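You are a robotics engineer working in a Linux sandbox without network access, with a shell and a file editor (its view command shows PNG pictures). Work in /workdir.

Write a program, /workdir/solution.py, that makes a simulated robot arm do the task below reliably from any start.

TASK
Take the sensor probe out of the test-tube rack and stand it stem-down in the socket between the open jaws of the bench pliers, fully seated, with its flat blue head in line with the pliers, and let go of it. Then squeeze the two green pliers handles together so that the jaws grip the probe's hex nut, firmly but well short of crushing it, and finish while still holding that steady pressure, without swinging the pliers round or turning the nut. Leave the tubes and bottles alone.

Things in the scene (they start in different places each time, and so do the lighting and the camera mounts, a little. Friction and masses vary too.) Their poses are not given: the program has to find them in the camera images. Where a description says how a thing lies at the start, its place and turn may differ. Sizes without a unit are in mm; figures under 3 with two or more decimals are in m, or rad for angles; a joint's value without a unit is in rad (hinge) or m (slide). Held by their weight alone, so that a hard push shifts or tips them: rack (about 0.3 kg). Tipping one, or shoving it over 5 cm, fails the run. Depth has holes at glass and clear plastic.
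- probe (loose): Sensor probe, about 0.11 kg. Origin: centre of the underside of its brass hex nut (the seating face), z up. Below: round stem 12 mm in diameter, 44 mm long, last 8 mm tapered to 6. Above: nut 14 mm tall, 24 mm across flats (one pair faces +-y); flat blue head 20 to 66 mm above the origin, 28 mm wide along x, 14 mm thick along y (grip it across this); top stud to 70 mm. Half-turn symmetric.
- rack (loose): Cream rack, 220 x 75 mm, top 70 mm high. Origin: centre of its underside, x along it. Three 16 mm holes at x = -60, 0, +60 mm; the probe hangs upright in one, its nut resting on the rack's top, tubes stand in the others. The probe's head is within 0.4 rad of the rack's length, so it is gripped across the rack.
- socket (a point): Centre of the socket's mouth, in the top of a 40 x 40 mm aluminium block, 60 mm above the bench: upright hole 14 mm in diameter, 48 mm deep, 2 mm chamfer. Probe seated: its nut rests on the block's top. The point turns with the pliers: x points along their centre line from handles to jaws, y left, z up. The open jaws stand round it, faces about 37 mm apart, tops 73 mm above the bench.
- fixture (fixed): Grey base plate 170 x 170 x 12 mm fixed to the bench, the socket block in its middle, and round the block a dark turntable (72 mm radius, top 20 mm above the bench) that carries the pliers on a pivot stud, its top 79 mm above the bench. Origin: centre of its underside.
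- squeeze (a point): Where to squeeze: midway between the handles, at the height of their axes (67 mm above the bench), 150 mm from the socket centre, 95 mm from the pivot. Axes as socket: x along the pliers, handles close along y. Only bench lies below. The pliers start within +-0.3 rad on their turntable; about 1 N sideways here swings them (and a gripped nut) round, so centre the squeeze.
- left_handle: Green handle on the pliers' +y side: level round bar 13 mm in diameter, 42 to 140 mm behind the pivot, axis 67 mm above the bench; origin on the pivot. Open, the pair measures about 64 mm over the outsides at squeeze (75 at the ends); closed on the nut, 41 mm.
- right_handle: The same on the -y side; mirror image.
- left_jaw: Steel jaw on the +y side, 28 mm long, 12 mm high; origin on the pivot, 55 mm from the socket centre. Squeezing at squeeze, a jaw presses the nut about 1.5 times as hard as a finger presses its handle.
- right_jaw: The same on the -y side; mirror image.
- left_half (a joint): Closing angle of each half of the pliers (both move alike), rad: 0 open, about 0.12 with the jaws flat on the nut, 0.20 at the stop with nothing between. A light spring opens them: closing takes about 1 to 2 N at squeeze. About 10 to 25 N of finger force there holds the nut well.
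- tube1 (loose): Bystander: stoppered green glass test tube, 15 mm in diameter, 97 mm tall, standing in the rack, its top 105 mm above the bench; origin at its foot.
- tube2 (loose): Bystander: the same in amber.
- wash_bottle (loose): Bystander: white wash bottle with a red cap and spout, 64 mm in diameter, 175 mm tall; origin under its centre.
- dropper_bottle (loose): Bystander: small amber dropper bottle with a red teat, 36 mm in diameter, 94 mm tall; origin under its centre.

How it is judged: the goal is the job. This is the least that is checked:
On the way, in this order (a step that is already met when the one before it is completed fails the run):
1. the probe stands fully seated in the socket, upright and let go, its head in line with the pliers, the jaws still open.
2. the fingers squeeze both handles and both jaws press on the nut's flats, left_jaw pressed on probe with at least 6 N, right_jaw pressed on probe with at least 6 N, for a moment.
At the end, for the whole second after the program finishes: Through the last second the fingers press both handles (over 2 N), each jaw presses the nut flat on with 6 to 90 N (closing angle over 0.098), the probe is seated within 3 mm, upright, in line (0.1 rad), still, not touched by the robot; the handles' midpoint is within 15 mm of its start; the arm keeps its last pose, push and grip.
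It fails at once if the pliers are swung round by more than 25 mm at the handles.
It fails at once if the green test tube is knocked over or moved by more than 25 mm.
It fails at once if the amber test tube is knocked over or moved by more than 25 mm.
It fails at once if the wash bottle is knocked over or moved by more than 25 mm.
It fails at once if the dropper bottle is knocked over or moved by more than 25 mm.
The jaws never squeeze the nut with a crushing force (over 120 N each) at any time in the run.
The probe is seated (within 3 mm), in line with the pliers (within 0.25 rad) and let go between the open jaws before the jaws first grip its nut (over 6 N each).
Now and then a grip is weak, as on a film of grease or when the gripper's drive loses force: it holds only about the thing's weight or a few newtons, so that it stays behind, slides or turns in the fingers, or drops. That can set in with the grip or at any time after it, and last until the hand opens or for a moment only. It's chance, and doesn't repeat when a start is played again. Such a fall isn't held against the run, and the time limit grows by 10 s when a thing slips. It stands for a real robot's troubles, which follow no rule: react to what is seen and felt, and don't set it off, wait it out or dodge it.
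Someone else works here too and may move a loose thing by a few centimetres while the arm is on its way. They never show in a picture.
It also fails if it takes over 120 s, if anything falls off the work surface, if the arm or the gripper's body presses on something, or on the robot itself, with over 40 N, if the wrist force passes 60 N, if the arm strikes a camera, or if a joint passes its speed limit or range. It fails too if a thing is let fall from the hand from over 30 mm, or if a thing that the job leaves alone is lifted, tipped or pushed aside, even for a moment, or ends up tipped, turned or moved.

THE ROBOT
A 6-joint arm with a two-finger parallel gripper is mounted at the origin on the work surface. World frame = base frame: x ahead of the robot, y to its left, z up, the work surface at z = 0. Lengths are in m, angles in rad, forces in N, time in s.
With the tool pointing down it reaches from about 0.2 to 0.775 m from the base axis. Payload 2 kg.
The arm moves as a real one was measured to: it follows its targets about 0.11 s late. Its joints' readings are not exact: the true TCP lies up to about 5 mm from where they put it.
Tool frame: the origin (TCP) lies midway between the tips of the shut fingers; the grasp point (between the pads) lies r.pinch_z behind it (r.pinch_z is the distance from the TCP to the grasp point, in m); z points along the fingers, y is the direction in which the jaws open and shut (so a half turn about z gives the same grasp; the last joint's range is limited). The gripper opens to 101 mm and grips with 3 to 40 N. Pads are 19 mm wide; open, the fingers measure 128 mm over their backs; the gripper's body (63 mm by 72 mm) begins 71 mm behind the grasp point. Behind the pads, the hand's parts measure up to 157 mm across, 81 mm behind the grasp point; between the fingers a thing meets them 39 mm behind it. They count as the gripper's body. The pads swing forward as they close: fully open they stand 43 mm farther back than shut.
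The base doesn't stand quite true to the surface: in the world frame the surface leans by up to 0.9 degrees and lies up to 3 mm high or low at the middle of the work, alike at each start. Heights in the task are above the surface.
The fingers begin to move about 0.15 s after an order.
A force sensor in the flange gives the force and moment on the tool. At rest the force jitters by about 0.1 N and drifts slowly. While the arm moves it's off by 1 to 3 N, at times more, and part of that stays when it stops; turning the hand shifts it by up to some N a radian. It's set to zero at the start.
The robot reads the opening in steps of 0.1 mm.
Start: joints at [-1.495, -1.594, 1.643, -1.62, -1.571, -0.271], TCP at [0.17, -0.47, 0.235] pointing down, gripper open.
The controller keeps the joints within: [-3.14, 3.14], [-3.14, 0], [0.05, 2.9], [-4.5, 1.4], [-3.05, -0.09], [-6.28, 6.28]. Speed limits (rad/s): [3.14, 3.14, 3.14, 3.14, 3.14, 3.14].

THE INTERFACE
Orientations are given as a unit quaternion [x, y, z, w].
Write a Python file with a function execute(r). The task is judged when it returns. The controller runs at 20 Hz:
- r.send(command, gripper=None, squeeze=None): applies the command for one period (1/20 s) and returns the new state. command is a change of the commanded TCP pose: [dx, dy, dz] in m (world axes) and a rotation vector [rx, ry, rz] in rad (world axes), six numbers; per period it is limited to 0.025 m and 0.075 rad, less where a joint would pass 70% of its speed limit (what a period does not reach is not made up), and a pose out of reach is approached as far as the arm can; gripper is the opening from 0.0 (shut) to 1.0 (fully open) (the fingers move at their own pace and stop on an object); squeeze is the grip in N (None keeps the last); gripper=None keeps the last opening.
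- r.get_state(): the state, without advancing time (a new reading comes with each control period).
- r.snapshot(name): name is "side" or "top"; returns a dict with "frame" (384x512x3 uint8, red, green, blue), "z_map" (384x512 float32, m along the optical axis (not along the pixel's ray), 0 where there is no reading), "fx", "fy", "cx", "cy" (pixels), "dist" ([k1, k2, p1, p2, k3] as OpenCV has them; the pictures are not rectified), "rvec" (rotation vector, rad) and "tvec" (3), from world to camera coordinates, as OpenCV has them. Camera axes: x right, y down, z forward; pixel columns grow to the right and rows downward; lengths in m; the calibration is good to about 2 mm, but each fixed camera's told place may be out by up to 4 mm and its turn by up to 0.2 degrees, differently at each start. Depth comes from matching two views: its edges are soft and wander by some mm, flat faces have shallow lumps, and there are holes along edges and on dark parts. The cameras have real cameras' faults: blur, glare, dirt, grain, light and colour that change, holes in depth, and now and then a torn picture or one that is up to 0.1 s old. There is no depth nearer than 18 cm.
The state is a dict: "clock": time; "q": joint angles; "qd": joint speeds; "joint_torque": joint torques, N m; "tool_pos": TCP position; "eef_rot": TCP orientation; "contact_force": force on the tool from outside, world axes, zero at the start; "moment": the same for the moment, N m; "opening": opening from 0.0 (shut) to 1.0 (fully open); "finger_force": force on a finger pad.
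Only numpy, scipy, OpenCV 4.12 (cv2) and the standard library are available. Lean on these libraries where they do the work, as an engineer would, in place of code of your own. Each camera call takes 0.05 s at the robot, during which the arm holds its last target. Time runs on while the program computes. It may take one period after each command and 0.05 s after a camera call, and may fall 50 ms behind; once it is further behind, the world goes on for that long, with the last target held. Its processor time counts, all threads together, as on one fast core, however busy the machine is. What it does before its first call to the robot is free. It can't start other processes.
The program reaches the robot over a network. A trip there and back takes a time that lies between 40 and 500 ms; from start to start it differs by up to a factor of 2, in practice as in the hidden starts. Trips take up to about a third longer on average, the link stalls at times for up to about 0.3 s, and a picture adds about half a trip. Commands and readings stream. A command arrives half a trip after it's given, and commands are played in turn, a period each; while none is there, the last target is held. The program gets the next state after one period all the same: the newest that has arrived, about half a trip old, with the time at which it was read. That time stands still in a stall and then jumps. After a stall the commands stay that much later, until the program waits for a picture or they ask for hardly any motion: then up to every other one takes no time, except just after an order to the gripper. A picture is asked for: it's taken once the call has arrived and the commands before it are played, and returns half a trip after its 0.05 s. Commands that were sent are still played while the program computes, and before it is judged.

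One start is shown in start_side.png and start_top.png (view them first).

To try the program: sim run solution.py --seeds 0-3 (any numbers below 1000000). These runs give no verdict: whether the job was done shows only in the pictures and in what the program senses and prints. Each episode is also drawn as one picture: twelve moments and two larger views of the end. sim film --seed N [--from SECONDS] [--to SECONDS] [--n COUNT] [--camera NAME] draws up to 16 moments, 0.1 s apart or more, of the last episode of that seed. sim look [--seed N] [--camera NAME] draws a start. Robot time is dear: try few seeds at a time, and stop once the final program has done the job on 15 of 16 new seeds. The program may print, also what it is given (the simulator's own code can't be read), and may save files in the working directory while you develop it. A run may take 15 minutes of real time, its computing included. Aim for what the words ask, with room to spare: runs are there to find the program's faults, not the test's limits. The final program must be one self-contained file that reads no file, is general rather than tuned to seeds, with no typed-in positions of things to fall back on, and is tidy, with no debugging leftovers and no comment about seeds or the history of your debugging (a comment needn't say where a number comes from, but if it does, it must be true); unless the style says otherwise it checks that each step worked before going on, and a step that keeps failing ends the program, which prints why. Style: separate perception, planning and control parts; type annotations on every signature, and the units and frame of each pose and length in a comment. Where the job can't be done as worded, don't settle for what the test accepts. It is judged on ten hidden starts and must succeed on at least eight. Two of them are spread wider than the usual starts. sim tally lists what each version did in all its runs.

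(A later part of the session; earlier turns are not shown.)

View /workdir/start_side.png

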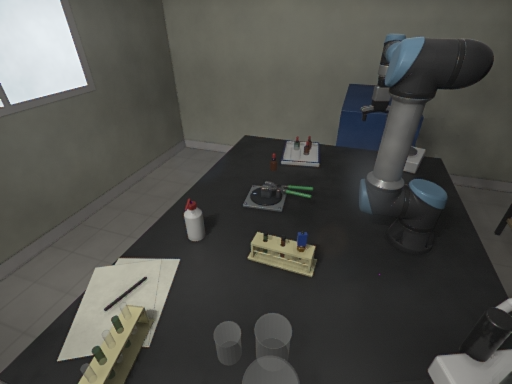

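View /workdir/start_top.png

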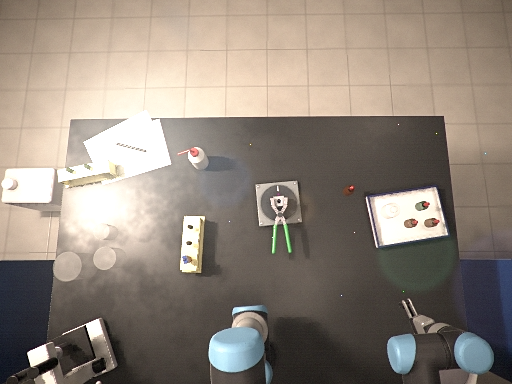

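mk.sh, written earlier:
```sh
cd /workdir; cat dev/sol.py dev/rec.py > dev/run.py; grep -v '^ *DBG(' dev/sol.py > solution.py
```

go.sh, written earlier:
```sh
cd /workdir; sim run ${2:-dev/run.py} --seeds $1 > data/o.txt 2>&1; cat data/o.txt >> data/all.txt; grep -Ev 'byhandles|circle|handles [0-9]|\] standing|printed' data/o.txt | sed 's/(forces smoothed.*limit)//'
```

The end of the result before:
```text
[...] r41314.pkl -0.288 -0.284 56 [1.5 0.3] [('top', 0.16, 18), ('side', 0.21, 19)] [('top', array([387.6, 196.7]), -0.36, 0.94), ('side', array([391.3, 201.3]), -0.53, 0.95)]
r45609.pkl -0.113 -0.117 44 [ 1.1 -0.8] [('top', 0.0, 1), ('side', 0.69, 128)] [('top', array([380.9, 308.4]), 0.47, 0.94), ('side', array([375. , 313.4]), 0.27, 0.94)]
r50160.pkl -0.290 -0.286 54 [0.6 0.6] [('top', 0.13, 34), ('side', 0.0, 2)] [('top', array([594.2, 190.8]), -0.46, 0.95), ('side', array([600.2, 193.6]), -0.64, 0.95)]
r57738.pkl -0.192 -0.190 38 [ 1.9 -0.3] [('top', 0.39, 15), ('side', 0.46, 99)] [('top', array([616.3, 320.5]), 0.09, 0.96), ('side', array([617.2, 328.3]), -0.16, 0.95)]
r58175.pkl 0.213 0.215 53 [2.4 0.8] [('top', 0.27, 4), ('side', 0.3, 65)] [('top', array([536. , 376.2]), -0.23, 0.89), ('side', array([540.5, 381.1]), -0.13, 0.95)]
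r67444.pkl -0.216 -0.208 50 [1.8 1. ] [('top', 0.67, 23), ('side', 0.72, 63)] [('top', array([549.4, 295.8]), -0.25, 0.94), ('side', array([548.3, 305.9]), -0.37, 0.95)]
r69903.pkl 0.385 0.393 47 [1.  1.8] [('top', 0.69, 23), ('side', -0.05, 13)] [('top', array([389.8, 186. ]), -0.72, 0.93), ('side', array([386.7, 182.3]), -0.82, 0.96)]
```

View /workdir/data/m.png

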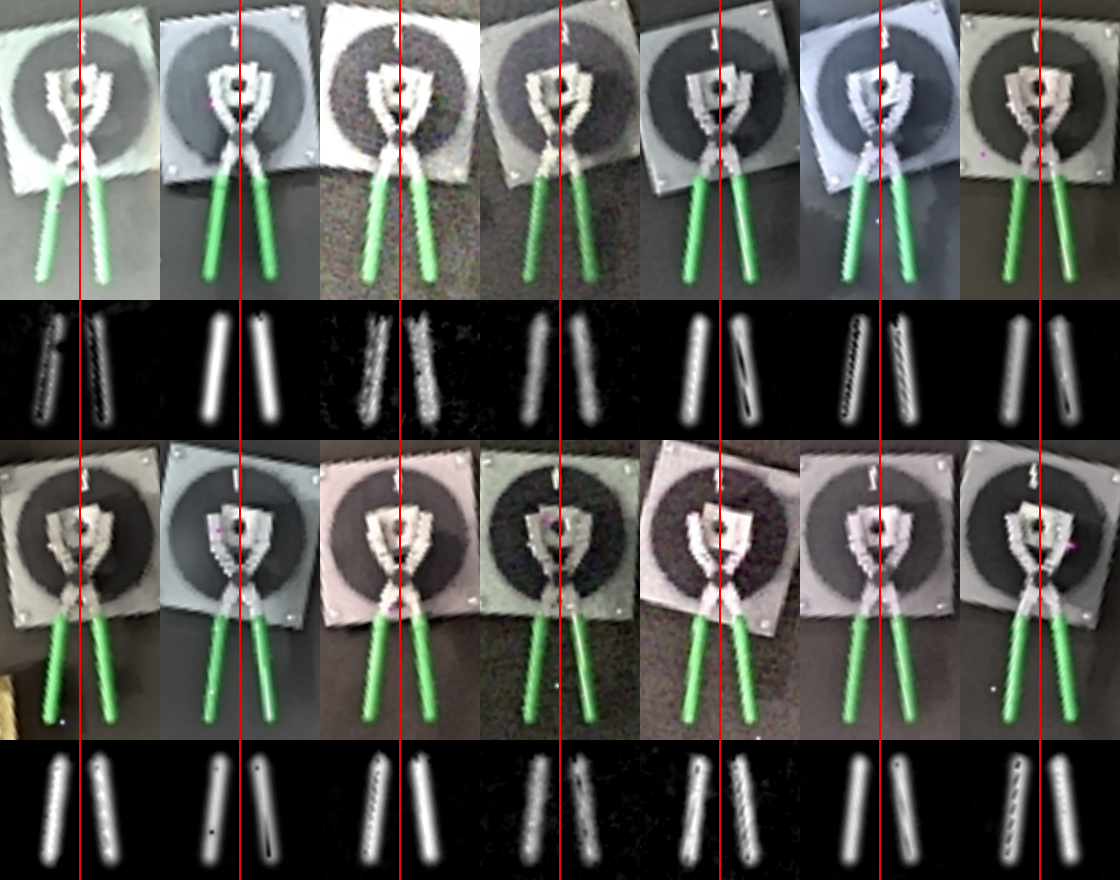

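```bash
cd /workdir; PYTHONPATH=dev python3 - <<'E'
from ed import Ed
e=Ed()
# pliers yaw
e.between("def handle_contrast","    def points(",'''def handle_contrast(view: View, channel: Array, socket: Pose, start: float = HANDLE_FROM) -> float:
    """How much the open handles stand out in the channel, from start (m) behind the pivot to their ends."""
''')
e.r("np.linspace(HANDLE_FROM, HANDLE_TO, 26)","np.linspace(start, HANDLE_TO, 26)")
e.r("view.sample(view.green, socket.apply","view.sample(channel, socket.apply")
e.r("    scores = [handle_contrast(top, pose) for pose in poses]","""    channel = top.green + top.rgb[..., 1] / 2  # beyond the base plate, highlights count as handle too
    scores = [handle_contrast(top, channel, pose, start=0.075) for pose in poses]""")
e.r("-handle_contrast(top, upright","-handle_contrast(top, top.green, upright")
# matching
e.r('''def fit_standing(view: View, guess: Pose) -> Pose | None:
    """Pose of an upright probe near guess and at its height, or None if there is none."""''','''def fit_standing(view: View, guess: Pose, least_match: float) -> Pose | None:
    """Pose of an upright probe near guess and at its height, if one matches well enough."""''')
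e.r("match > 0.62","match > least_match")
e.r("def find_standing(view: View, guess: Pose, within: float)","def find_standing(view: View, guess: Pose, within: float, least_match: float = 0.78)")
e.r("fit_standing(view, start)","fit_standing(view, start, least_match)")
e.r("    return None if by_top is None and by_side is None else Sighting(by_top, by_side)","""    if by_top is None and by_side is None:
        return None
    # A faint match will do where the other camera sees the probe clearly.
    return Sighting(by_top or find_standing(top, by_side, 0.018, 0.55),
                    by_side or find_standing(side, by_top, 0.018, 0.7))""")
e.r('sighting.by_side, 0.004) for','sighting.by_side, 0.004, 0.6) for')
e.r("""                return sighting
    return None
""",'''                return sighting
    return None


def find_fallen(view: View) -> Pose | None:
    """Pose of the probe, if it lies on the bench; its roll is taken to have the head flat."""
    flat = Pose(np.zeros(3), Rotation.from_matrix([[0, 0, 1], [1, 0, 0], [0, 1, 0]]))
    from_head = flat * upright(*-HEAD_CENTRE, 0.0)
    for x, y, _ in find_blue(view, -0.015, 0.035):
        def place(p: Array) -> tuple[Pose, None]:
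            return upright(x + p[0], y + p[1], NUT_FLATS / 2, p[2]) * from_head, None

        yaws = np.linspace(-np.pi, np.pi, 24, endpoint=False)
        nuts = np.array([place(yaw * UP)[0].apply(NUT_CORNERS.mean(axis=0)) for yaw in yaws])
        yaw = yaws[view.sample(cv2.GaussianBlur(view.brass, (0, 0), 1.5), nuts).argmax()]
        found, match = fit_probe([view], lambda p: place(p + yaw * UP), [0.02, 0.02, 0.5], nut=True)
        DBG('fallen', x, y, found * 1e3, yaw + found[2], match)
        if match > 0.55:
            return place(found + yaw * UP)[0]
    return None


def find_obstacles(top: View, ignored: Array) -> Array:
    """Points (m) on the things that stand on the bench, bar those right round the point ignored (m)."""
    cloud = top.cloud
    raised = ndimage.binary_opening(in_reach(cloud) & (cloud[..., 2] > 0.035) & (cloud[..., 2] < 0.2), np.ones((2, 2)))
    points = cloud[raised]
    return points[np.linalg.norm((points - ignored)[:, :2], axis=1) > 0.04]
''')
e.between("def tallest_between","@dataclass(frozen=True)\nclass Sighting","")
e.between("def carry_height","def facing",'''def carry_height(obstacles: Array, start: Array, end: Array) -> float:
    """Height (m) of the probe's origin at which its tip clears the obstacles between two points (m)."""
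    line, offsets = (end - start)[:2], (obstacles - start)[:, :2]
    along = np.clip(offsets @ line / max(line @ line, 1e-6), 0, 1)
    beside = np.linalg.norm(offsets - along[:, None] * line, axis=1) < 0.1
    passes_bottle = np.count_nonzero(beside & (obstacles[:, 2] > TUBE_TOP + 0.02)) > 10
    return (BOTTLE_TOP if passes_bottle else TUBE_TOP) + 0.018 + STEM_LENGTH


def is_feasible(tool: Pose, obstacles: Array) -> bool:
    """Whether the wrist reaches this tool pose, and the hand can come straight down to it."""
    wrist = tool.apply([0, 0, -WRIST_BEHIND])
    if not 0.29 < np.hypot(wrist[0], wrist[1]) < REACH[1]:
        return False
    hits = np.zeros(len(obstacles), bool)
    for lift in np.arange(0.0, 0.2, 0.015):
        x, y, z = tool.shifted(lift * UP).inv().apply(obstacles).T
        for half_x, half_y, front, back in HAND_BOXES:
            hits |= (np.abs(x) < half_x) & (np.abs(y) < half_y) & (-back < z) & (z < -front)
    return np.count_nonzero(hits) < 4


def plan_pickup(probe: Pose, obstacles: Array) -> Pose:
    """Tool pose on the head of the lying probe.

    The hand leans over the head's end, so that it leans no further the other way than the arm
    allows once the probe has been turned upright.
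    """
    along = probe.axis(2)
    yaw = wrap_half_turn(np.arctan2(along[1], along[0]))
    for lean in np.radians([45, 35, 25]):
        turn = Rotation.from_rotvec(lean * np.cross(UP, along)) * Rotation.from_rotvec(yaw * UP)
        tool = Pose(probe.apply([0, 0, 0.038]), turn * POINTING_DOWN)
        if is_feasible(tool, obstacles):
            return tool
    raise StepFailed("the fallen probe lies where the hand cannot safely get at it")


def plan_seat(socket: Pose, in_hand: Pose, obstacles: Array) -> Pose:
    """The probe's seated pose: in line with the pliers, whichever way round suits the hand."""
    seats = [socket * upright(0, 0, 0, turn) for turn in (0.0, np.pi)]
    if in_hand.axis(2)[2] < -0.85:  # the hand stands about upright over the probe
        return seats[0]
    # Rather lean away from the rack and towards the base.
    for seat in sorted(seats, key=lambda seat: -(seat * in_hand.inv()).axis(2)[:2].sum()):
        if is_feasible(seat * in_hand.inv(), obstacles):
            return seat
    raise StepFailed("the hand cannot stand the probe in the socket the way it is gripped")


''')
e.r("FULL_OPENING, FINGER_LINK, FLANGE_BEHIND = 0.101, 0.055, 0.233","FULL_OPENING, FINGER_LINK, FLANGE_BEHIND, WRIST_BEHIND = 0.101, 0.055, 0.233, 0.333")
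e.r("TUBE_TOP, BOTTLE_TOP = 0.105, 0.175  # m above the bench\n","""TUBE_TOP, BOTTLE_TOP = 0.105, 0.175  # m above the bench
# Room for the fingers, body and wrist, m, tool frame: half sizes in x and y, and from and to behind the TCP.
HAND_BOXES = ((0.018, 0.055, 0.0, 0.08), (0.045, 0.06, 0.08, 0.28), (0.2, 0.2, 0.28, 0.4))
# Where to try the stem's tip in turn, m, socket frame. The taper catches the hole from 6 mm.
SEARCH = np.array([[0, 0, 0], [7, 0, 0], [3.5, 6, 0], [-3.5, 6, 0], [-7, 0, 0], [-3.5, -6, 0], [3.5, -6, 0],
                   [13, 0, 0], [-13, 0, 0]]) / 1000
""")
e.r(", (0.2, 0.2, 0.28, 0.4))",", (0.1, 0.1, 0.28, 0.4))")
e.between('    """The gripped probe, and what',"class Job:",'''    """The gripped probe."""

    in_hand: Pose  # its pose in the tool frame
    width: float  # m, between the pads
    gripped_at: Pose  # the tool when the fingers closed
    sighting: Sighting | None  # the probe just before that; None if it lay on the bench


''')
e.r("        self.socket_offset = np.zeros(3)  # m, from there to where the arm finds it\n","""        # From where each camera sees a thing to where the arm finds it, m; learnt by touch.
        self.top_offset, self.side_offset = np.zeros(3), np.zeros(3)
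""")
e.r("self.socket.shifted(self.socket_offset)","self.socket.shifted(self.top_offset)")
e.between("""        if sighting is None:
            raise StepFailed("the probe is seen neither""","        self.release(HEAD_OPENING)\n        self.survey()","""        held = self.take_fallen() if sighting is None else self.take_standing(sighting)
        self.insert(held, self.carry(held))
""")
e.r("    def take(self","    def take_standing(self")
e.r("""        arm = self.arm
        for _ in range(3):
            self.close_centred()
            self.check_gripped()
            start, held = arm.target, Held(HEAD_GRASP.inv(), arm.pose, sighting)
""","""        arm = self.arm
        DBG('probe', sighting.pose.pos * 1e3, sighting.pose.yaw, bool(sighting.by_top), bool(sighting.by_side), 'socket', self.socket.pos * 1e3, self.socket.yaw)
        self.reach_for(sighting)
        for _ in range(3):
            self.close_centred()
            start, held = arm.target, Held(HEAD_GRASP.inv(), HEAD_THICKNESS, arm.pose, sighting)
            self.check_gripped(held)
            self.learn_offsets(held)
""")
e.r("    def close_centred",'''    def take_fallen(self) -> Held:
        """Grip the head of the probe where it lies on the bench."""
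        arm = self.arm
        for view, offset in ((self.top, self.top_offset), (self.side, self.side_offset)):
            if (probe := find_fallen(view)) is not None:
                break
        else:
            raise StepFailed("the probe is not seen in the rack, in the socket or on the bench")
        probe = probe.shifted(offset)
        grasp = plan_pickup(probe, find_obstacles(self.top, probe.pos))
        arm.grip(HEAD_WIDTH + 0.022, PROBE_GRIP)
        arm.move(grasp.at_height(TRAVEL_HEIGHT), 0.35)
        arm.move(grasp.shifted(0.05 * UP), 0.2)
        arm.settle()
        arm.tare()
        arm.lower(grasp.pos[2] + 0.018)
        arm.lower(grasp.pos[2], GENTLE_LEAD)
        for opening in np.arange(arm.opening, 0.010, -0.02 * PERIOD):
            arm.grip(opening, 6.0)
            arm.hold(PERIOD)
        arm.grip(0.0, PROBE_GRIP)
        arm.hold(LAG + 0.2)
        DBG('picked', arm.opening * 1e3, arm.finger_force, arm.wrench(3))
        if arm.opening > (HEAD_WIDTH + HEAD_THICKNESS) / 2:
            held = Held(grasp.inv() * probe, HEAD_WIDTH, grasp, None)
        else:  # the head lay tilted, and the pads have rolled it onto its edge
            held = Held(grasp.inv() * probe * upright(0, 0, 0, np.pi / 2), HEAD_THICKNESS, grasp, None)
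        self.check_gripped(held, 0.5 * PROBE_GRIP)
        return held

    def learn_offsets(self, held: Held) -> None:
        """Compare where the hand found the standing probe with where the cameras saw it."""
        found = (held.gripped_at * held.in_hand).pos
        if held.sighting.by_top:
            self.top_offset = found - held.sighting.by_top.pos
        if held.sighting.by_side:
            self.side_offset = found - held.sighting.by_side.pos

    def close_centred''')
e.between("    def check_gripped","    def release",'''    def check_gripped(self, held: Held, least_force: float = 0.0) -> None:
        """Open the hand and fail unless the pads press on the head with least_force (N) or more."""
        if abs(self.arm.opening - held.width) > 0.005 or self.arm.finger_force < least_force:
            self.release(HEAD_OPENING)
            raise StepFailed("the fingers do not hold the probe's head")

''')
e.r("-held.offset(held.sighting.by_side)","-self.side_offset")
e.between("    def carry(","        \"\"\"Lower the probe, yielding",'''    def carry(self, held: Held) -> Pose:
        """Lift the probe and take it, upright, over the socket. Returns its pose when seated there."""
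        arm = self.arm
        start = (held.gripped_at * held.in_hand).pos
        obstacles = find_obstacles(self.top, start)
        seat = plan_seat(self.socket, held.in_hand, obstacles)
        if held.sighting:
            over = facing(seat.at_height(carry_height(obstacles, start, seat.pos)), self.side.eye)
        else:
            over = seat.at_height(TRAVEL_HEIGHT)
        arm.move(held.gripped_at.shifted(0.055 * UP), 0.08)
        arm.move((arm.target * held.in_hand).at_height(over.pos[2]) * held.in_hand.inv(), 0.15)
        self.check_gripped(held)
        arm.move(over * held.in_hand.inv(), 0.3)
        return seat

    def inspect(self, held: Held, first: bool) -> None:
        """Show the probe face-on to the side camera above the socket, to learn how it sits in the hand."""
        shown = facing(self.socket.shifted((STEM_LENGTH + 0.05) * UP), self.side.eye)
        self.arm.move(shown * held.in_hand.inv(), 0.15)
        side = self.look_at_hand()
        self.check_gripped(held)
        if first and (seen := self.see_held(side, held, may_turn=True)):
            held.in_hand = held.in_hand.shifted(np.array([seen.off_centre, 0, 0]))
            self.learn_offsets(held)
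        if seen := self.see_held(side, held, may_turn=True):
            across, _, along = seen.in_hand.apply(STEM_TIP) - held.in_hand.apply(STEM_TIP)
            if abs(across) > CLEAR_SLIP:
                print("The probe has turned in the fingers; allowing for that.")
                held.in_hand = seen.in_hand
            elif abs(along) > CLEAR_SLIP:
                print("The probe has slid in the fingers; allowing for that.")
                held.in_hand = held.in_hand.shifted(along * UP)

    def insert(self, held: Held, seat: Pose) -> None:
        """Put the probe on its seat (as the top camera sees it), checking first how it is held."""
        for first in (True, False):
            if held.sighting:
                self.inspect(held, first)
            if self.find_seat(held, seat.shifted(self.top_offset)):
                if held.sighting:
                    self.top_offset = ((self.arm.target * held.in_hand).pos - seat.pos) * [1, 1, 0]
                return
            self.arm.move(self.arm.target.shifted(0.03 * UP), 0.1)
        raise JobFailed("the stem does not find the socket")

    def find_seat(self, held: Held, seat: Pose) -> bool:
        """Feel the probe down onto its seat, trying round about while its tip lands beside the hole."""
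        arm = self.arm
        at_mouth = seat.shifted(STEM_LENGTH * UP) * held.in_hand.inv()
        arm.move(at_mouth.shifted(0.025 * UP), 0.15)
        height = at_mouth.pos[2] + 0.007
        for attempt, aside in enumerate(seat.rot.apply(SEARCH)):
            arm.move(at_mouth.shifted(aside).at_height(height), 0.05)
            arm.hold(LAG)
            if attempt == 0:
                arm.settle()
                arm.tare()
            short = self.feel_down(held, seat.pos[2])
            DBG('short', short * 1e3, 'miss', ((arm.target * held.in_hand).pos - seat.pos) * 1e3, 'offset', self.top_offset * 1e3)
            if short < STEM_LENGTH / 2:
                return True
            height = max(arm.target.pos[2] + 0.002, at_mouth.pos[2])
            arm.move(arm.target.at_height(height), 0.05)
        return False

    def feel_down(self, held: Held, seat_height: float) -> float:
''')
e.r("felt_above = (arm.pose * in_hand)","felt_above = (arm.pose * held.in_hand)")
e.r("arm.force_at(in_hand.apply","arm.force_at(held.in_hand.apply")
e.between("            if force[2] > 4.0","            if sideways > 0.25","""            # In a weak grip the seated probe slides up between the pads without bearing hard.
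            if force[2] > 4.0 + min(sideways, 6.0) or felt_above < -0.010:
                break
            self.check_gripped(held)
""")
e.r("        while True:\n            felt_above","        for _ in range(round(30 / PERIOD)):\n            felt_above")
e.between("def facing","def squeeze_pose",'''def facing(probe: Pose, eye: Array) -> Pose:
    """The upright probe, turned the short way until a flat of its head faces the point eye (m)."""
    sight = eye - probe.pos
    return upright(*probe.pos, probe.yaw + wrap_half_turn(np.arctan2(-sight[0], sight[1]) - probe.yaw))


''')
e.r('''class StepFailed(Exception):
    """A step of the job cannot be completed; the message says why."""
''','''class JobFailed(Exception):
    """The job cannot be completed; the message says why."""


class StepFailed(JobFailed):
    """A step went wrong in a way that a fresh look and another try may mend."""
''')
e.r("""    except StepFailed as failure:
        print(f"Stopped""","""    except JobFailed as failure:
        print(f"Stopped""")
e.r('raise StepFailed("the hand cannot stand','raise JobFailed("the hand cannot stand')
e.between("def fit_held(","    pivot = Pose(",'''@dataclass(frozen=True)
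class HeldSighting:
    """The gripped probe as the side camera sees it."""

    in_hand: Pose  # tool frame
    off_centre: float  # m along the tool's x from its expected place, judged by what the near finger hides


def fit_held(side: View, tool: Pose, in_hand: Pose, may_turn: bool) -> HeldSighting | None:
    """Find the probe between the pads, where it can slide, and turn about the tool's y if may_turn.

    tool: the tool's pose as this camera sees it. in_hand: the probe's expected pose, tool frame.
    """
''')
e.r("return (tool.inv() * place(found)[0], float","return HeldSighting(tool.inv() * place(found)[0], float")
e.r("may_turn: bool) -> tuple[Pose, float] | None","may_turn: bool) -> HeldSighting | None")
e.r("seen[0].pos[2]","seen.in_hand.pos[2]")
e.r("TOUCH_LEAD, GENTLE_LEAD =","CLEAR_SLIP = 0.010  # m at the stem's tip: more than the side camera's error\nTOUCH_LEAD, GENTLE_LEAD =")
e.r("""            arm.hold(LAG)
            arm.relax()
            if self.holds_nut():
                return
""","""            if self.holds_nut(0.3):
                arm.relax()
                if self.holds_nut(1.0):
                    return
""")
e.r('''def holds_nut(self) -> bool:
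        """Whether the fingers come to press steadily at the width that has the jaws flat on the nut."""''','''def holds_nut(self, duration: float) -> bool:
        """Whether the fingers come to press for duration (s) at the width that has the jaws flat on the nut."""''')
e.r("steady >= 1.0","steady >= duration")
e.w()
E
sh dev/mk.sh; OMP_NUM_THREADS=1 python3 dev/t3.py | cut -c1-32
cat > dev/drop.py <<'E'
# test harness: lets go of the probe once in mid-carry
_send=_Rec.send
def _s(s,c,gripper=None,squeeze=None):
    st=s.r.get_state()
    if st['finger_force']>10 and not hasattr(s,'y0'): s.y0=st['tool_pos'][1]
    if hasattr(s,'y0') and not hasattr(s,'n') and st['finger_force']>10 and s.p[1]<s.y0-.13: s.n=0; DBG('TEST DROP')
    if hasattr(s,'n'):
        s.n+=1
        if s.n==1: gripper=.2
        if s.n==10: gripper=0.
    return _send(s,c,gripper,squeeze)
_Rec.send=_s
E
cat dev/run.py dev/drop.py > dev/rundrop.py; sh dev/go.sh 0,1,3,11 dev/rundrop.py
```

```text
r22935.pkl -0.500 -0.468 60 [ 3.
r23984.pkl 0.156 0.150 126 [ 2.9
r26979.pkl 0.289 0.283 111 [-3.1
r31437.pkl -0.403 -0.399 87 [0.9
r35143.pkl -0.205 -0.193 113 [2.
r37538.pkl -0.405 -0.409 108 [-1
r38064.pkl -0.202 -0.186 97 [3.8
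r41314.pkl -0.290 -0.284 139 [1.
r45609.pkl -0.115 -0.117 104 [ 1
r50160.pkl -0.292 -0.286 127 [0.
r57738.pkl -0.194 -0.190 106 [ 1
r58175.pkl 0.209 0.215 126 [2.4 
r67444.pkl -0.218 -0.208 114 [1.
r69903.pkl 0.385 0.393 120 [1.  
seed 0: ran (98.02 s, 0.85 s of it while the program computed)
  peaks : {'wrist_N': 23.92, 'joint_speed': 0.67}
    [3.2] probe [377.97 310.89  70.  ] 0.474 True True socket [ 589.02 -141.8    60.  ] -0.115
    [19.4] closed 13.346 24.604 [0.12 0.13 1.9 ]
    [21.5] held [-1.84  1.89 -0.    2.27  0.1  -0.37] tip moved [0.43 0.1  1.52] 0.892
    [23.7] TEST DROP
    Trying again: the fingers do not hold the probe's head.
    [34.3] fallen 0.404 0.16 [  1.9   -0.7  324.71] 2.681 0.892
    [48.2] picked 25.37 21.467 [-1.1  -0.47  2.35 -0.37 -0.43 -0.12]
    [61.1] bears [0.33 1.01 5.43] 22.826
    [61.2] short 39.125 miss [-0.01  2.22 39.42] offset [-2.8   2.56  0.17]
    [64.5] bears [0.12 0.93 6.06] 22.939
    [64.7] short 39.073 miss [-7.15  1.99 39.37] offset [-2.8   2.56  0.17]
    [68.0] bears [0.27 1.32 6.22] 23.122
    [68.1] short 38.891 miss [-4.17 -4.72 39.19] offset [-2.8   2.56  0.17]
    [71.4] bears [0.3  1.46 6.85] 23.137
    [71.5] short 38.74 miss [ 2.73 -4.92 39.04] offset [-2.8   2.56  0.17]
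    [78.7] bears [-0.64  0.67  5.7 ] 23.235
    [78.8] short 17.196 miss [ 8.59  1.17 17.5 ] offset [-2.8   2.56  0.17]
    [85.8] seated? [-3.88  5.24  0.  ] 0.059 pliers -0.115
    [95.0] holds 39.318 16.241 [-8.57  1.75 10.58]
    [96.2] holds 39.077 18.165 [-0.2  -1.1   1.34]
    Done: the probe is seated and the pliers grip its nut.
    saved r45609
seed 1: stopped at 120.01 s: out of time (120.01 s, 1.1 s of it while the program computed)
  peaks : {'wrist_N': 18.78, 'joint_speed': 0.44}
    [2.5] probe [511.82 354.    70.  ] 0.101 True True socket [ 606.69 -134.73   60.  ] 0.156
    [16.8] touch 16.593 0.141 0.099
    [18.4] closed 13.346 21.695 [-0.23  0.02  1.15]
    [20.3] held [-3.82 -1.17 -0.    1.55 -3.76  1.8 ] tip moved [-2.26 -3.76  0.63] 0.839
    [22.4] TEST DROP
    Trying again: the fingers do not hold the probe's head.
    [32.1] fallen 0.563 0.069 [   0.56    1.76 -192.64] -1.502 0.904
    [45.1] picked 25.731 23.539 [-0.71 -0.79  3.31  0.79  0.21  0.14]
    [59.6] bears [-0.65  0.93  5.21] 23.218
    [59.8] short 37.514 miss [-0.3   0.33 37.81] offset [ 2.35 -2.93  0.14]
    [67.4] bears [ 0.35 -0.85  5.08] 23.321
    [67.5] short 9.983 miss [-3.11 -3.12 10.28] offset [ 2.35 -2.93  0.14]
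    [76.5] seated? [ 1.57 -2.03  0.  ] 0.217 pliers 0.156
    Trying again: the probe is not seen standing in the socket, in line with the pliers.
    [79.3] seated? [ 1.55 -1.99  0.  ] 0.214 pliers 0.156
    [79.3] probe [ 608.24 -136.72   60.  ] 0.37 True True socket [ 606.69 -134.73   60.  ] 0.156
    [92.4] touch 20.2 0.21 0.099
    [94.3] closed 13.346 21.761 [-0.12 -0.21  1.42]
    [96.1] held [ 4.28  3.4  -0.   -2.18 -0.06 -0.55] tip moved [ 2.1  -0.06  2.85] 0.901
    [98.8] held [ 2.38  3.44 71.64 -0.56  0.    0.7 ] tip moved [ 8.05 -0.    3.91] 0.915
    [98.9] held [ 0.53  3.52 73.06  1.25  0.    0.7 ] tip moved [ 8.13 -0.    3.98] 0.915
    [111.4] bears [-1.72  0.65  7.37] 22.822
    [111.5] short -0.131 miss [-0.6   0.2   0.17] offset [ 4.74 -5.66  0.14]
    [118.1] seated? [ 1.4  -1.79  0.  ] 0.043 pliers 0.156
    saved r23984
seed 3: stopped at 120.01 s: out of time (120.01 s, 0.81 s of it while the program computed)
  peaks : {'wrist_N': 17.61, 'joint_speed': 0.48}
    [3.5] probe [464.44 357.13  70.  ] 0.008 True True socket [ 619.06 -196.14   60.  ] -0.205
    [19.8] touch 16.833 -0.39 0.094
    [21.4] closed 13.467 21.79 [ 0.03 -0.06  1.19]
    [23.6] held [-2.95 -0.35  0.    2.55 -0.97  1.01] tip moved [-0.39 -0.97  0.66] 0.931
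    [25.8] TEST DROP
    Trying again: the fingers do not hold the probe's head.
    [37.0] fallen 0.505 0.076 [  1.82   2.36 -71.59] -2.166 0.9
    [52.1] picked 12.986 22.431 [-0.31 -0.15  2.13  0.32 -0.13  0.06]
    [78.3] bears [0.15 0.21 4.49] 22.586
    [78.5] short -9.535 miss [-3.56  1.77 -9.23] offset [0.48 3.59 0.13]
    [87.8] seated? [-0.6   3.65  0.  ] 0.089 pliers -0.203
    [91.9] resync [-76.82  79.21   7.47] 0.196
    [95.2] resync [-0.91 95.81  8.64] 0.168
    [98.3] resync [-0.09 98.14  9.02] 0.164
    Trying again: the arm does not reach its target.
    [110.1] resync [ 0.36 98.2   9.07] 0.164
    [113.2] resync [ 0.28 97.81  9.  ] 0.163
    [116.5] resync [ 0.3  97.82  8.96] 0.163
    Trying again: the arm does not reach its target.
    saved r35143
seed 11: ran (95.07 s, 0.92 s of it while the program computed)
  peaks : {'wrist_N': 10.97, 'joint_speed': 0.49}
    [3.5] probe [422.94 316.81  70.  ] 0.619 True True socket [ 681.51 -173.88   60.  ] -0.5
    [19.4] touch 20.561 -0.174 0.109
    [21.4] closed 13.346 21.913 [ 0.06 -0.09  0.53]
    [23.6] held [ 3.06 -7.23 -0.   -0.62 -3.94  3.76] tip moved [ 2.44 -3.94 -3.47] 0.912
    [25.8] TEST DROP
    Trying again: the fingers do not hold the probe's head.
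    [37.3] fallen 0.549 0.05 [   2.7    -2.1  -217.89] -1.527 0.729
    [51.9] picked 25.611 24.085 [-1.94  0.06  2.84  0.71  0.13  0.07]
    [73.6] bears [-1.52 -1.11  5.92] 24.324
    [73.7] short 6.979 miss [ 2.27 -2.08  7.28] offset [2.7  4.9  0.15]
    [82.8] seated? [5.16 1.82 0.  ] 0.034 pliers -0.5
    [92.0] holds 39.198 16.705 [-6.91  2.33  8.42]
    [93.2] holds 38.957 17.995 [-0.84  0.23  2.8 ]
    Done: the probe is seated and the pliers grip its nut.
    saved r22935
seed 0 drawn, picture: /workdir/pics/film_30_0.png
seed 1 drawn, picture: /workdir/pics/film_30_1.png
seed 3 drawn, picture: /workdir/pics/film_30_3.png
seed 11 drawn, picture: /workdir/pics/film_30_11.png
4 run
```

View /workdir/pics/film_30_3.png

```bash
cd /workdir; python3 - <<'E'
import pickle,numpy as np
np.set_printoptions(precision=2,suppress=True,linewidth=170)
for f in 'r35143 r45609 r23984'.split():
  shots,log=pickle.load(open(f'data/{f}.pkl','rb')); print(f)
  for l in log[::70]:
    if 36<l[3]['clock']<100: print(l[3]['clock'],l[3]['q'],l[3]['tool_pos'],round(l[3]['opening']*101,1))
E
sim film --seed 0 --from 46 --to 80 --n 8
```

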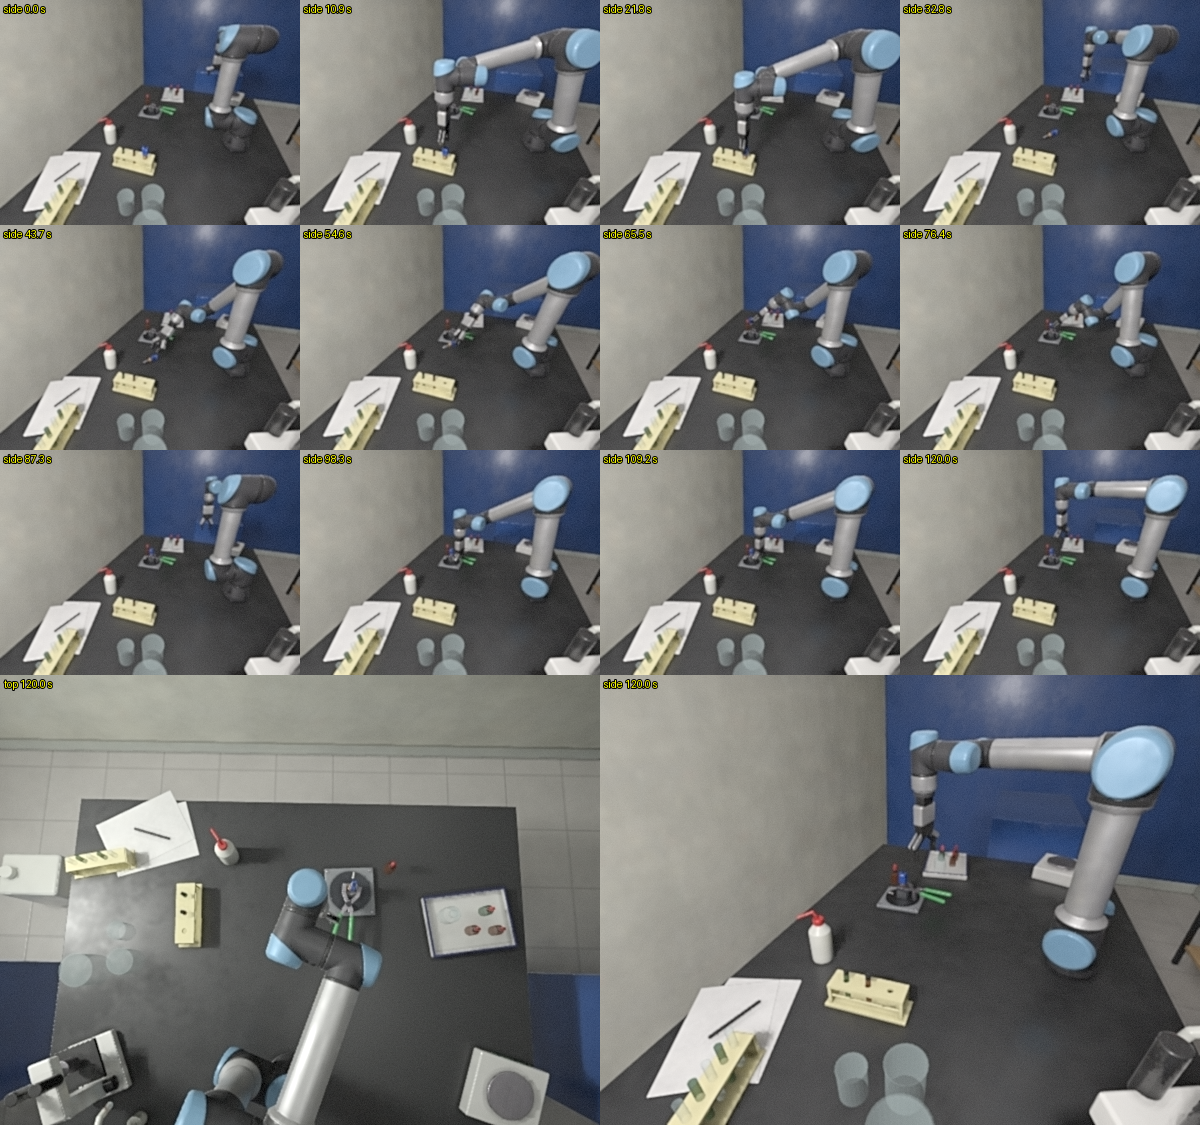

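```text
r35143
38.1333 [-1.49 -1.64  1.69 -1.63 -1.54 -0.34] [ 0.18 -0.45  0.23] 50.0
41.5167 [-0.63 -1.84  2.11 -1.81 -0.79 -1.62] [0.51 0.09 0.23] 50.0
45.0 [-0.63 -1.5   2.42 -2.46 -0.79 -1.62] [0.51 0.09 0.04] 50.0
48.6083 [-0.63 -1.45  2.44 -2.53 -0.79 -1.62] [0.51 0.09 0.02] 50.0
52.1333 [-0.63 -1.43  2.44 -2.56 -0.78 -1.62] [0.51 0.09 0.01] 13.0
55.5667 [-0.63 -1.84  2.1  -1.81 -0.79 -1.62] [0.51 0.09 0.23] 13.0
59.0833 [-0.68 -1.7   2.06 -2.65 -1.24 -3.46] [ 0.61 -0.19  0.27] 13.0
62.6167 [-0.69 -1.5   2.26 -3.07 -1.23 -3.5 ] [ 0.62 -0.19  0.15] 13.0
66.0167 [-0.69 -1.48  2.28 -3.1  -1.23 -3.5 ] [ 0.62 -0.19  0.14] 13.0
69.6167 [-0.69 -1.44  2.3  -3.16 -1.23 -3.5 ] [ 0.61 -0.19  0.12] 13.0
73.0833 [-0.69 -1.4   2.32 -3.22 -1.23 -3.5 ] [ 0.61 -0.19  0.11] 13.0
76.6167 [-0.69 -1.38  2.33 -3.25 -1.23 -3.5 ] [ 0.61 -0.19  0.09] 13.0
80.125 [-0.69 -1.37  2.33 -3.27 -1.23 -3.5 ] [ 0.62 -0.19  0.09] 44.0
83.6 [-1.39 -1.61  1.66 -1.52 -1.35 -5.95] [ 0.28 -0.4   0.24] 44.0
90.9417 [-0.37 -1.29  1.74 -2.03 -1.68 -6.28] [ 0.57 -0.12  0.07] 82.0
94.3167 [-0.35 -1.44  1.93 -2.06 -1.66 -6.28] [ 0.51 -0.07  0.07] 82.0
97.9 [-0.34 -1.45  1.94 -2.06 -1.66 -6.28] [ 0.51 -0.07  0.07] 82.0
r45609
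37.25 [ 0.27 -2.16  2.36 -2.32 -2.04  0.69] [0.38 0.09 0.23] 50.0
40.7917 [ 0.52 -1.45  2.6  -3.23 -2.2   0.81] [0.41 0.16 0.04] 50.0
44.2667 [ 0.52 -1.35  2.61 -3.35 -2.2   0.81] [0.41 0.16 0.02] 50.0
47.7833 [ 0.52 -1.31  2.61 -3.39 -2.2   0.81] [0.41 0.16 0.01] 25.4
51.3 [ 0.52 -1.91  2.35 -2.53 -2.2   0.81] [0.41 0.16 0.21] 25.1
54.775 [-0.79 -1.13  1.09 -0.98 -0.98  0.72] [ 0.59 -0.14  0.27] 25.1
58.3083 [-0.79 -1.1   1.37 -1.29 -0.98  0.72] [ 0.59 -0.14  0.15] 25.1
61.7833 [-0.79 -1.09  1.39 -1.31 -0.98  0.72] [ 0.59 -0.14  0.14] 25.1
65.1833 [-0.8  -1.11  1.41 -1.31 -0.99  0.71] [ 0.58 -0.14  0.14] 25.1
68.725 [-0.8  -1.09  1.39 -1.3  -0.99  0.71] [ 0.58 -0.14  0.14] 25.1
72.2917 [-0.79 -1.08  1.36 -1.29 -0.98  0.72] [ 0.59 -0.14  0.14] 25.1
75.8 [-0.78 -1.07  1.37 -1.32 -0.98  0.73] [ 0.59 -0.14  0.13] 25.1
79.2833 [-0.78 -1.06  1.4  -1.36 -0.98  0.73] [ 0.59 -0.14  0.11] 25.1
86.0333 [-1.5  -1.59  1.64 -1.62 -1.57 -0.27] [ 0.17 -0.47  0.23] 44.0
89.5583 [-0.57 -1.6   2.1  -2.08 -1.57 -0.46] [ 0.44 -0.12  0.07] 82.0
93.075 [-0.57 -1.56  2.14 -2.16 -1.57 -0.46] [ 0.44 -0.12  0.04] 69.6
r23984
38.9167 [-0.5  -1.13  1.76 -1.71 -0.93  0.84] [0.57 0.07 0.03] 50.0
42.5417 [-0.5  -1.1   1.78 -1.76 -0.93  0.84] [0.57 0.07 0.01] 50.0
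46.0083 [-0.5  -1.12  1.76 -1.72 -0.93  0.84] [0.57 0.07 0.03] 25.7
49.4833 [-0.52 -1.29  1.41 -1.19 -0.95  1.11] [0.57 0.05 0.24] 25.7
53.0333 [-0.7  -0.92  0.74 -0.75 -1.09  3.64] [ 0.6  -0.13  0.27] 25.7
56.4917 [-0.7  -0.91  1.04 -1.06 -1.09  3.69] [ 0.61 -0.14  0.15] 25.7
60.0083 [-0.7  -0.9   1.07 -1.1  -1.09  3.69] [ 0.61 -0.14  0.13] 25.7
63.5333 [-0.71 -0.91  1.09 -1.1  -1.09  3.68] [ 0.6  -0.14  0.13] 25.7
67.05 [-0.71 -0.89  1.12 -1.15 -1.09  3.68] [ 0.6  -0.14  0.11] 25.7
70.5083 [-0.8  -1.05  1.04 -0.95 -1.08  3.85] [ 0.57 -0.17  0.24] 44.0
76.7083 [-1.5  -1.59  1.64 -1.62 -1.57  6.01] [ 0.17 -0.47  0.23] 44.0
83.4417 [-0.44 -1.29  1.45 -1.74 -1.57  5.47] [ 0.61 -0.14  0.17] 44.0
86.9167 [-0.44 -1.26  1.55 -1.87 -1.57  5.47] [ 0.61 -0.14  0.12] 44.0
90.4333 [-0.44 -1.24  1.6  -1.94 -1.57  5.47] [ 0.61 -0.14  0.09] 40.0
93.8917 [-0.44 -1.23  1.59 -1.93 -1.57  5.47] [ 0.61 -0.14  0.09] 13.3
97.9667 [-0.44 -1.29  1.39 -1.68 -1.57  5.48] [ 0.61 -0.14  0.2 ] 13.3
picture: /workdir/pics/part_0_0.png
```

View /workdir/pics/part_0_0.png

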